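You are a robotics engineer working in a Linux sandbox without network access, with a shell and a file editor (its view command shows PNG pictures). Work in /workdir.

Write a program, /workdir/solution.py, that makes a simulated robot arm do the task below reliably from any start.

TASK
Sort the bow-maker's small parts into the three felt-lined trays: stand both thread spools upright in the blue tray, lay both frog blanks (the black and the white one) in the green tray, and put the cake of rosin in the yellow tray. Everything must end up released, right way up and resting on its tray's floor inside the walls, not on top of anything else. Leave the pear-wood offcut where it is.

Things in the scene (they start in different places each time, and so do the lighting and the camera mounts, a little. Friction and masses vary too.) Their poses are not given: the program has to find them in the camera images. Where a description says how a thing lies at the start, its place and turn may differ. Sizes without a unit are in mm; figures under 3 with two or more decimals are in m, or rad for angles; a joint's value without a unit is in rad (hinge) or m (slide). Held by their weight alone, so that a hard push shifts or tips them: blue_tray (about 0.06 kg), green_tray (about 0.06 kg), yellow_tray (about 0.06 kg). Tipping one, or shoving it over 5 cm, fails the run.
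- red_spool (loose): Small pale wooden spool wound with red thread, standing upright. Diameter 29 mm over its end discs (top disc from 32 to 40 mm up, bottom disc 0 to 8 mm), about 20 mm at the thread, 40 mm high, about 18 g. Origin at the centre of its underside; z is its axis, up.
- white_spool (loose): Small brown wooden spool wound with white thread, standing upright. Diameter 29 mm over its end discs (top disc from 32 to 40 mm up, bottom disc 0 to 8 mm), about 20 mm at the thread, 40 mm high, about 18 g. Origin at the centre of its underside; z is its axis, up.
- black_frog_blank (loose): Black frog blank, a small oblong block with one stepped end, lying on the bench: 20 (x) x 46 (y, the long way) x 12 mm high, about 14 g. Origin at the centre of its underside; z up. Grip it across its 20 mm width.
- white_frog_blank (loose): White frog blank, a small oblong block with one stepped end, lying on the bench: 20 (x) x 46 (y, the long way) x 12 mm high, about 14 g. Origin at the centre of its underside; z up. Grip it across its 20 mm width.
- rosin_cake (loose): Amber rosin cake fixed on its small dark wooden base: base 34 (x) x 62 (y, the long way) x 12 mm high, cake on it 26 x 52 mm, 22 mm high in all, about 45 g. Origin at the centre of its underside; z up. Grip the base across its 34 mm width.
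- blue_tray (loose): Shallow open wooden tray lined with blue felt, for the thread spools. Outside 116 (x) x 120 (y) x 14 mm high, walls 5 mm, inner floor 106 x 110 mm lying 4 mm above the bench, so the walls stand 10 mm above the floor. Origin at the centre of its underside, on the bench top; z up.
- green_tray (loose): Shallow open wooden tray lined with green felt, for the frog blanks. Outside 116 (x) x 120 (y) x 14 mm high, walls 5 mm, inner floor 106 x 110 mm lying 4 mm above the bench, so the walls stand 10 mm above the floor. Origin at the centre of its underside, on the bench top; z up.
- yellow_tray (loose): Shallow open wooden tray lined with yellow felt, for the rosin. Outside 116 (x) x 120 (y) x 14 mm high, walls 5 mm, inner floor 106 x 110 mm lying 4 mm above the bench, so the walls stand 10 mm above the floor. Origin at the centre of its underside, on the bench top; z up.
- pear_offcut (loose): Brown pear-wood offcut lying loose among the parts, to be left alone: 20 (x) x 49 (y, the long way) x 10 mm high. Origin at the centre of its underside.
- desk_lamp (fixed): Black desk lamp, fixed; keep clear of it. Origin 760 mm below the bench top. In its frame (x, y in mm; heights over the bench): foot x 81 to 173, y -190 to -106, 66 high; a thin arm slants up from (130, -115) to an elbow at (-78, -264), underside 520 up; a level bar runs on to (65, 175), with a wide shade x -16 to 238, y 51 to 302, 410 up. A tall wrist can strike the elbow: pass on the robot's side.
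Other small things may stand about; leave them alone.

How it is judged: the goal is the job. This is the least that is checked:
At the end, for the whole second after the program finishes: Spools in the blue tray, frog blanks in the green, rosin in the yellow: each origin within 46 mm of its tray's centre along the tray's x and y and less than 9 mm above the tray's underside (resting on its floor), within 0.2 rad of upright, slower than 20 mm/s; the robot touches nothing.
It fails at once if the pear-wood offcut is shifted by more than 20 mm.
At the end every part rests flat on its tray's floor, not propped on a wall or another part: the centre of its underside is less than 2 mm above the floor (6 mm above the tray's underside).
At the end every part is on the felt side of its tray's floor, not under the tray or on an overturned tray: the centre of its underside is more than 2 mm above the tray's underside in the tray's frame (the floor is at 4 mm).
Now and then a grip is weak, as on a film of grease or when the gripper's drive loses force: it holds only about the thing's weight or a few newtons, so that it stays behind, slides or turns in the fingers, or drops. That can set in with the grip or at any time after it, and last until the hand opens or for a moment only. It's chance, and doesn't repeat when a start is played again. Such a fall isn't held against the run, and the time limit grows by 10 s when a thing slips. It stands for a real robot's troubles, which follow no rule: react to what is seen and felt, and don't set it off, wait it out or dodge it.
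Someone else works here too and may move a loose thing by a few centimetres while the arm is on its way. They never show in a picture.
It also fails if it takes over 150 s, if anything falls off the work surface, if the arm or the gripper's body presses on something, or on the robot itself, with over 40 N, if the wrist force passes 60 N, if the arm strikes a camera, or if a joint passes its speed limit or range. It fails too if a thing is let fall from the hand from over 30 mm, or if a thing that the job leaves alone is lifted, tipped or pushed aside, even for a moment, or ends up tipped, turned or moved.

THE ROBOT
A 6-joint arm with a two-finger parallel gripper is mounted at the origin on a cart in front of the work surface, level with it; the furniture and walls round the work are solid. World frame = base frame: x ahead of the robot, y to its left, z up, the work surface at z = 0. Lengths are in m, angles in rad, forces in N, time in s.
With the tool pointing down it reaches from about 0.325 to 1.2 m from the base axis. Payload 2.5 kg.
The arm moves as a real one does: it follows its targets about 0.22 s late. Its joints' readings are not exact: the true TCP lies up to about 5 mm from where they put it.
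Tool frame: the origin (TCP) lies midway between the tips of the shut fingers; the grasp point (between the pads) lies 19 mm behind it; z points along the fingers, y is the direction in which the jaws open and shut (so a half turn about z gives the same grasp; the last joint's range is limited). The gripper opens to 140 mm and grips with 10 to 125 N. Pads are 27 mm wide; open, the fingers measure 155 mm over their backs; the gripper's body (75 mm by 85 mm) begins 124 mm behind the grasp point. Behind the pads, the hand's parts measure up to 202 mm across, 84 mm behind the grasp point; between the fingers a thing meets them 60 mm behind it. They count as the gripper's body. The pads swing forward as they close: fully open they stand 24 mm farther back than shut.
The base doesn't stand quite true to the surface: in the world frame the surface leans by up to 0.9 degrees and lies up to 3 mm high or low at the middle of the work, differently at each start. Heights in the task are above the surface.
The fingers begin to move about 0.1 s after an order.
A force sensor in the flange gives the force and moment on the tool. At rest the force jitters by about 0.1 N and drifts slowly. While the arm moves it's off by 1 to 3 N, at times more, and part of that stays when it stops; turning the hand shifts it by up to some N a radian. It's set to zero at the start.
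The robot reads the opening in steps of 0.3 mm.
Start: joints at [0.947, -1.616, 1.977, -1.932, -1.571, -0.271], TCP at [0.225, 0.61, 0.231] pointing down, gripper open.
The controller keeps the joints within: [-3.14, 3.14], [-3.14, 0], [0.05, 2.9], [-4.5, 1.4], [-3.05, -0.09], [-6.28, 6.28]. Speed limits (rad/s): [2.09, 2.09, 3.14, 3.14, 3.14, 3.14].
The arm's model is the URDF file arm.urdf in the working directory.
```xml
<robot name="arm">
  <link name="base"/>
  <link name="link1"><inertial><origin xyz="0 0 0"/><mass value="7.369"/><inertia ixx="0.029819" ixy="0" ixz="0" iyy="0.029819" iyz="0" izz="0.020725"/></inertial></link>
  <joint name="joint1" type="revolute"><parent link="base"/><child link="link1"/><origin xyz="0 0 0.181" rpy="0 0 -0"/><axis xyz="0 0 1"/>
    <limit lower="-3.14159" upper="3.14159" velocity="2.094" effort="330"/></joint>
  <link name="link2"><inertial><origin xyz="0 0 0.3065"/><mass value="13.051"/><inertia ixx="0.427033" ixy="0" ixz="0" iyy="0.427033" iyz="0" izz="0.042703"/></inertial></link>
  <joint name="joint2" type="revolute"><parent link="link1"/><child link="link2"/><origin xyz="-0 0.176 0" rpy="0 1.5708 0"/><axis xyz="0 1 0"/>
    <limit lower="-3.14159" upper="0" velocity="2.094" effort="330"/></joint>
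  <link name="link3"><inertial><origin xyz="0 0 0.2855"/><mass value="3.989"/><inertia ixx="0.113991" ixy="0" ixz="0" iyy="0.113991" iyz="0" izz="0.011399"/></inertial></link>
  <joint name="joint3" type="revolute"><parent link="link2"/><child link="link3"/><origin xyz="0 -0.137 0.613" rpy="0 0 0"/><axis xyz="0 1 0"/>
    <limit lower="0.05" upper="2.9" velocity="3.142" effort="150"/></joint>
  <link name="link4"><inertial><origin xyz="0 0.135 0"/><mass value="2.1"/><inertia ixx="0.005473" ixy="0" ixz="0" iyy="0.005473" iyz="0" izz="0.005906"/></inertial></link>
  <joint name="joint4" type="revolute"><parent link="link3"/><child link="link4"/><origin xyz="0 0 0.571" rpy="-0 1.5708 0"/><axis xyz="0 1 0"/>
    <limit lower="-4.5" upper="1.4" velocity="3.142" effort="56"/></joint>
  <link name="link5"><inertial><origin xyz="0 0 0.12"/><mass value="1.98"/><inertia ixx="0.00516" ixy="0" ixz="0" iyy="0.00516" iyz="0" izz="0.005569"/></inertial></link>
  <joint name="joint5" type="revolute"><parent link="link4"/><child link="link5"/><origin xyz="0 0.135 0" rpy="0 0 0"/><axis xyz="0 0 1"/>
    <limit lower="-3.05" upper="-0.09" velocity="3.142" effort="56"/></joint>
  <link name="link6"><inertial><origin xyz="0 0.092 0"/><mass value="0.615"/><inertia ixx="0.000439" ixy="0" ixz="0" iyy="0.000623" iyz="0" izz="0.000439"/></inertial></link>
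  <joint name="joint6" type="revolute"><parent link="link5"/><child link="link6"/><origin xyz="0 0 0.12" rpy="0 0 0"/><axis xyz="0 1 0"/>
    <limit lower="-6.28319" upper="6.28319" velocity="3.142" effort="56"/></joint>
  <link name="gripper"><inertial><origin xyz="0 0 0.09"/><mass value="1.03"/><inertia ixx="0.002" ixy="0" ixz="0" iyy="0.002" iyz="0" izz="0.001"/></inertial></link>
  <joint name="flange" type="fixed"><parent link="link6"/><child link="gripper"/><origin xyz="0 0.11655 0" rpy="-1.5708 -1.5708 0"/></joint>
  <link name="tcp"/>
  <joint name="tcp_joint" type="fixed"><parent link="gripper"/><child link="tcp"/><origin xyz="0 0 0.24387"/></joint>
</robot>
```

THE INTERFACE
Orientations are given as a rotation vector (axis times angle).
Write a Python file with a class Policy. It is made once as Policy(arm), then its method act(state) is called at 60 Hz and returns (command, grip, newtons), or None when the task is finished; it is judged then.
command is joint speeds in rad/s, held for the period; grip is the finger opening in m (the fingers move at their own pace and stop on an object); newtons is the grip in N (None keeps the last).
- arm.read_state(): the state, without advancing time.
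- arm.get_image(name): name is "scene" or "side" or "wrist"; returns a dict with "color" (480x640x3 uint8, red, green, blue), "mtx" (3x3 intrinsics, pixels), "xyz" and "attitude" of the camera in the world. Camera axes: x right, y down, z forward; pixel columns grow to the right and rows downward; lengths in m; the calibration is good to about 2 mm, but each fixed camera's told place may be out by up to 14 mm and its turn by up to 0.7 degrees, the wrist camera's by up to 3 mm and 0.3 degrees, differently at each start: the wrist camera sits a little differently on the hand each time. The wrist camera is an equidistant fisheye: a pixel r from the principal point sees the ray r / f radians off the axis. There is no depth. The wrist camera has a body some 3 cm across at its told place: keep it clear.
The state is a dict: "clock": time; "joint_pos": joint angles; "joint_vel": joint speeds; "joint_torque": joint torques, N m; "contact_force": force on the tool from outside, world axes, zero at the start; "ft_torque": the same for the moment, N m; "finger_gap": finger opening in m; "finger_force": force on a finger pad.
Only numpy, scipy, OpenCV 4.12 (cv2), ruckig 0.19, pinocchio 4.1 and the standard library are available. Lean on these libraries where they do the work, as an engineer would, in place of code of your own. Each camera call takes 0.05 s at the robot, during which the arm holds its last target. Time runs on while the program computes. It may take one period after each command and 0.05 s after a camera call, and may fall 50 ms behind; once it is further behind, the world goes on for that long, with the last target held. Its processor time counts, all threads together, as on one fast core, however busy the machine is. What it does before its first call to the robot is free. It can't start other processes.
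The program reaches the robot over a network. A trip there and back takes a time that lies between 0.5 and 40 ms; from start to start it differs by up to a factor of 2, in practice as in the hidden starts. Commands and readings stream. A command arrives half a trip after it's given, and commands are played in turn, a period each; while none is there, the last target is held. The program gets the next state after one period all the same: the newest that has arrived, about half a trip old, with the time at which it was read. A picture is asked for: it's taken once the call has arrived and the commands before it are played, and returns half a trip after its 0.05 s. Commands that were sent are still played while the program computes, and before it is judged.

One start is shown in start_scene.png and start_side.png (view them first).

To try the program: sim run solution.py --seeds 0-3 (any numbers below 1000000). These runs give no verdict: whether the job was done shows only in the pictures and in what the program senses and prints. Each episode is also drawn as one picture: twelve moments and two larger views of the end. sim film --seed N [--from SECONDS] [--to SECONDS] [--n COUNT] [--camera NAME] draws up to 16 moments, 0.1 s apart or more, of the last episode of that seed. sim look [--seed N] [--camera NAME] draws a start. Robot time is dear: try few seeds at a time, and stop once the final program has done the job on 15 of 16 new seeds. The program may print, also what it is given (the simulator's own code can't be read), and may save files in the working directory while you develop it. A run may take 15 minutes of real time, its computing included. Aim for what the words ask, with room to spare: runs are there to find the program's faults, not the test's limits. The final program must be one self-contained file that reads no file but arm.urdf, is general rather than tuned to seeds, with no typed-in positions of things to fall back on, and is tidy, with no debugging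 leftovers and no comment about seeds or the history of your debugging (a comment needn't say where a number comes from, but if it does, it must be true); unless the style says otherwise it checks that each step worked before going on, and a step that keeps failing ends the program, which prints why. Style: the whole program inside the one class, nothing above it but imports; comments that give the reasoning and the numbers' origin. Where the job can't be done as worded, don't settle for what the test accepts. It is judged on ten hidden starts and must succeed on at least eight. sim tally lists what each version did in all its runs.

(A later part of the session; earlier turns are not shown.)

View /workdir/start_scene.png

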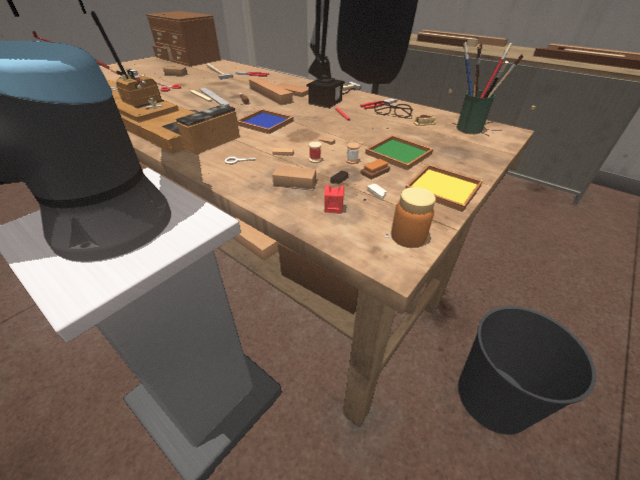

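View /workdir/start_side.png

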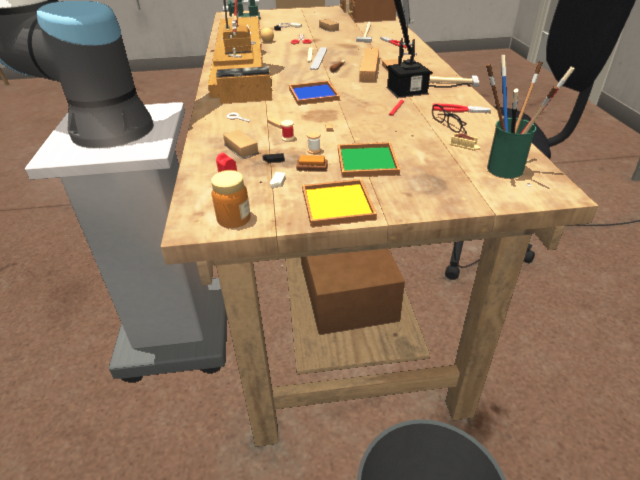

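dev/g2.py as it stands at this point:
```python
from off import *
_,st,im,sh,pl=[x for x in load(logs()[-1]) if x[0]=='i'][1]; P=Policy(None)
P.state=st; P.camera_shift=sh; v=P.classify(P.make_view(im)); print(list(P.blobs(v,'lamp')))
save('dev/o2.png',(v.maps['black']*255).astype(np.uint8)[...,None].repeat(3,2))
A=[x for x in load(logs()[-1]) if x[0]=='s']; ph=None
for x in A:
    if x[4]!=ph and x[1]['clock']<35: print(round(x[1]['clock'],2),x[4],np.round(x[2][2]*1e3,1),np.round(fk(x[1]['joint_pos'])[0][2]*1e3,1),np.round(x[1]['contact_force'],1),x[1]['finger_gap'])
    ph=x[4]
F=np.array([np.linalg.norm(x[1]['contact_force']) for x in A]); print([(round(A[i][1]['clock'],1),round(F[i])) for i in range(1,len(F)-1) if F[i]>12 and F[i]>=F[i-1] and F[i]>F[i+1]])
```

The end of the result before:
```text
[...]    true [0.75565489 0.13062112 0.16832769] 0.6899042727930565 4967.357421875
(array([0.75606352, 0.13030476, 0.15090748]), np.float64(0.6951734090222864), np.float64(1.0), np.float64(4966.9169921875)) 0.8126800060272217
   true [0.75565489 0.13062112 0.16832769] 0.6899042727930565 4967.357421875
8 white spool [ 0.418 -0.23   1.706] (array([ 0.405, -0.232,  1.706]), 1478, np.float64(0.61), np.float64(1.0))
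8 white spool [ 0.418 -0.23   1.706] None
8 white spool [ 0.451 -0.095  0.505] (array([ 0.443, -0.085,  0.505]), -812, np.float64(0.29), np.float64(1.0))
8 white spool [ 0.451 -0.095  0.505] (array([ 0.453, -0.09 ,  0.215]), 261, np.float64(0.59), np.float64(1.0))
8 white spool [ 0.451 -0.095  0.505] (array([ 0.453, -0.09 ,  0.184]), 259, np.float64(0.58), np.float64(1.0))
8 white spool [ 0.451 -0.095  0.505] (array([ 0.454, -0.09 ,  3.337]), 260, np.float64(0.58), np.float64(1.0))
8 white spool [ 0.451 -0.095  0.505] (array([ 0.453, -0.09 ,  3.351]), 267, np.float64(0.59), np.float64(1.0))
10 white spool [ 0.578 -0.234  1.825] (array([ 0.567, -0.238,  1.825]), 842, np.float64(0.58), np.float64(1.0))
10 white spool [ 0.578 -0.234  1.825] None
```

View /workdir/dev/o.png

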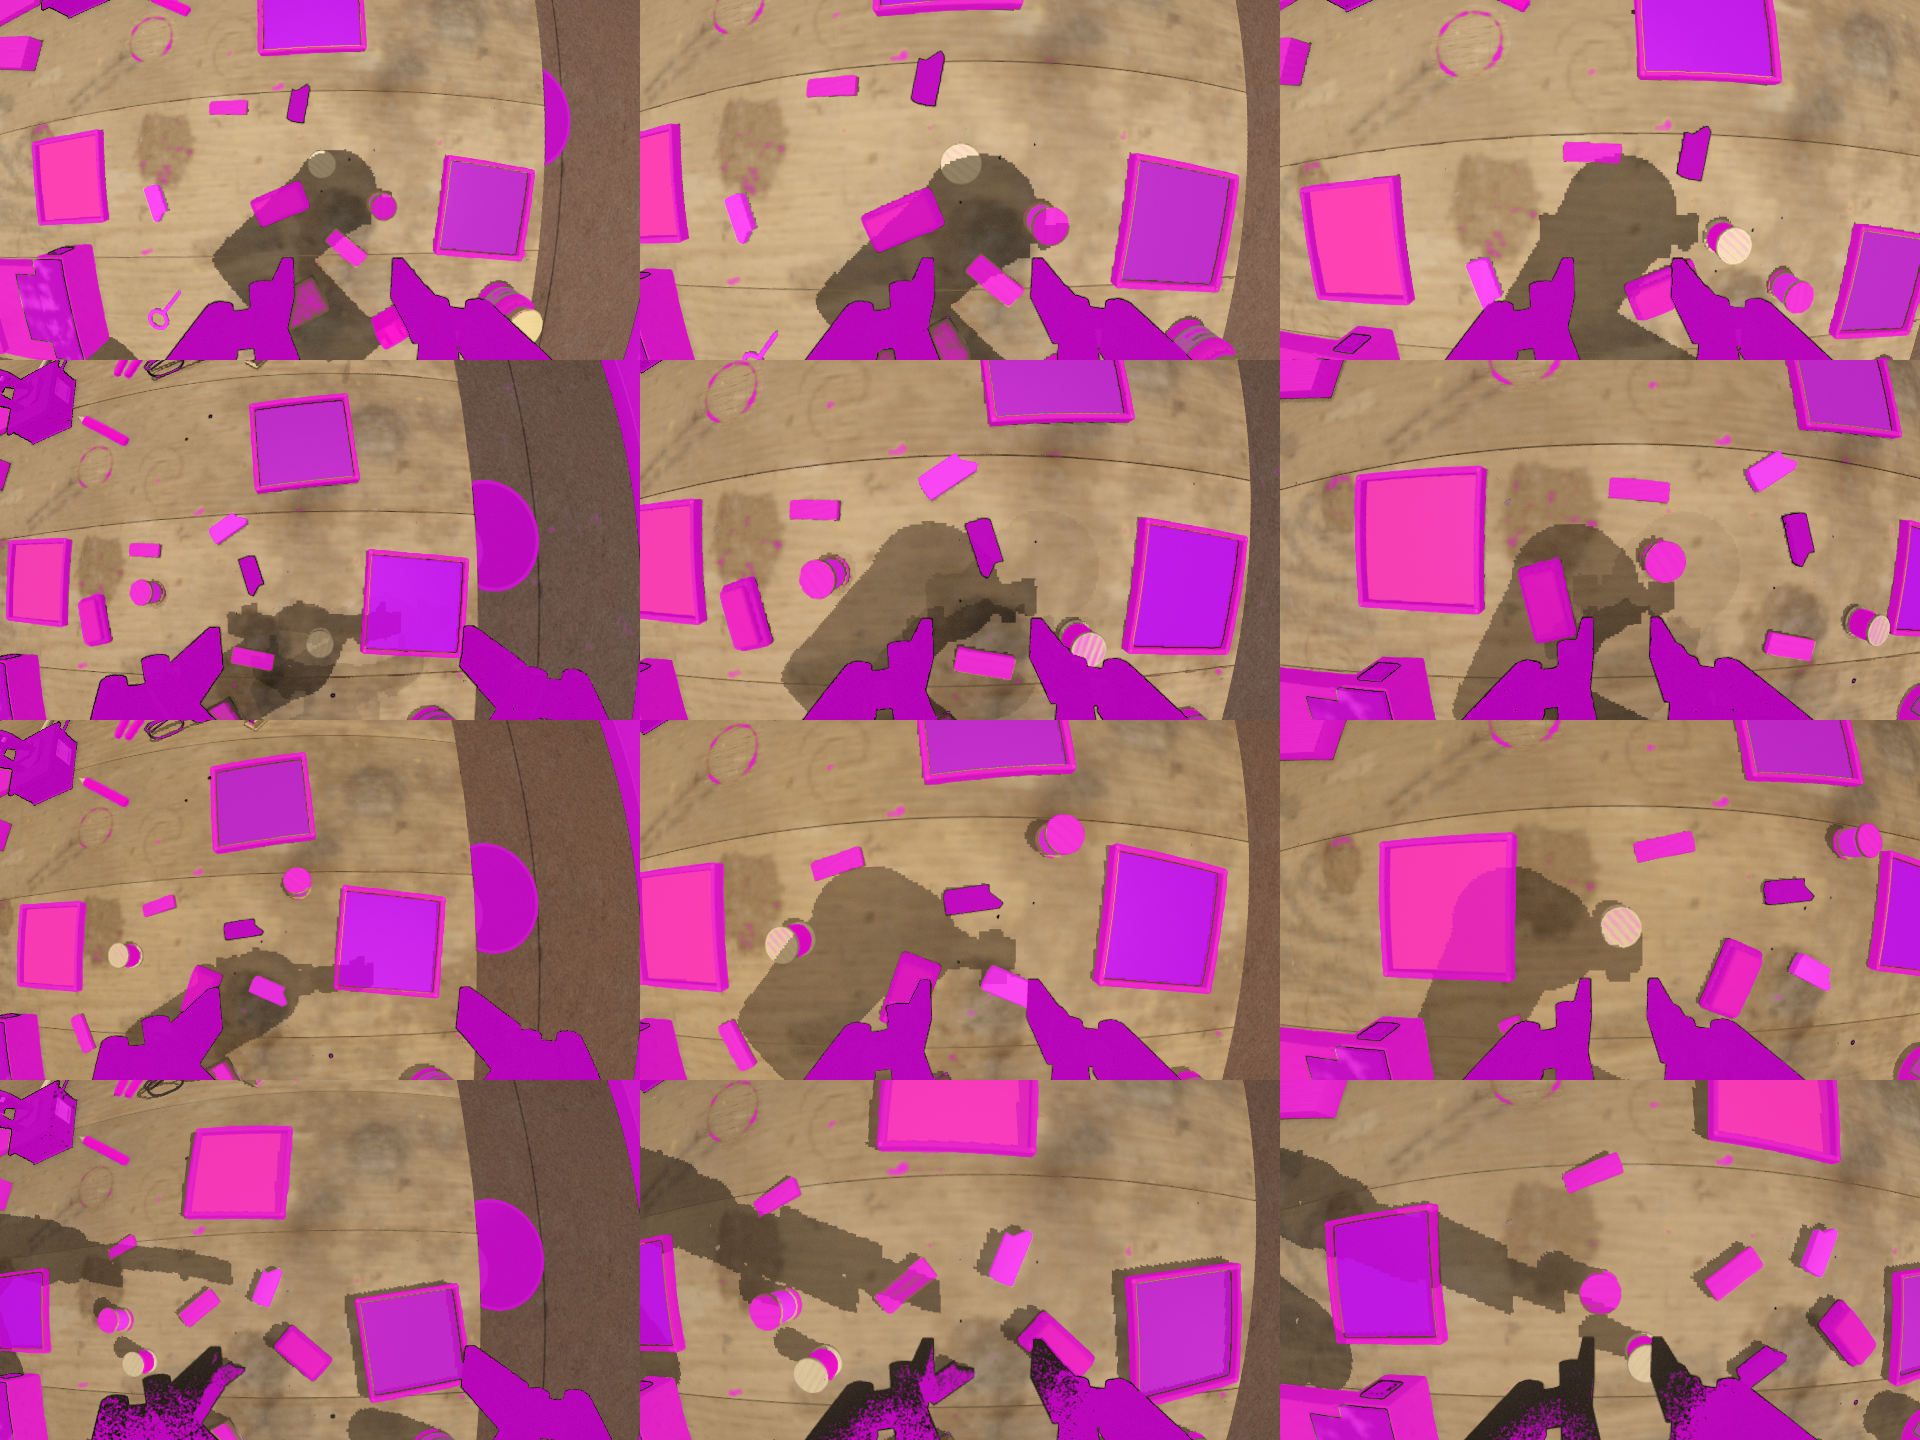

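```bash
cd /workdir; sed -i 's/logs()\[-1\]/logs()[1]/; /^A=/,$d' dev/g2.py; python3 dev/g2.py
```

View /workdir/dev/o2.png

```text
[array([0.79427494, 0.13414996, 0.04598501])]
```

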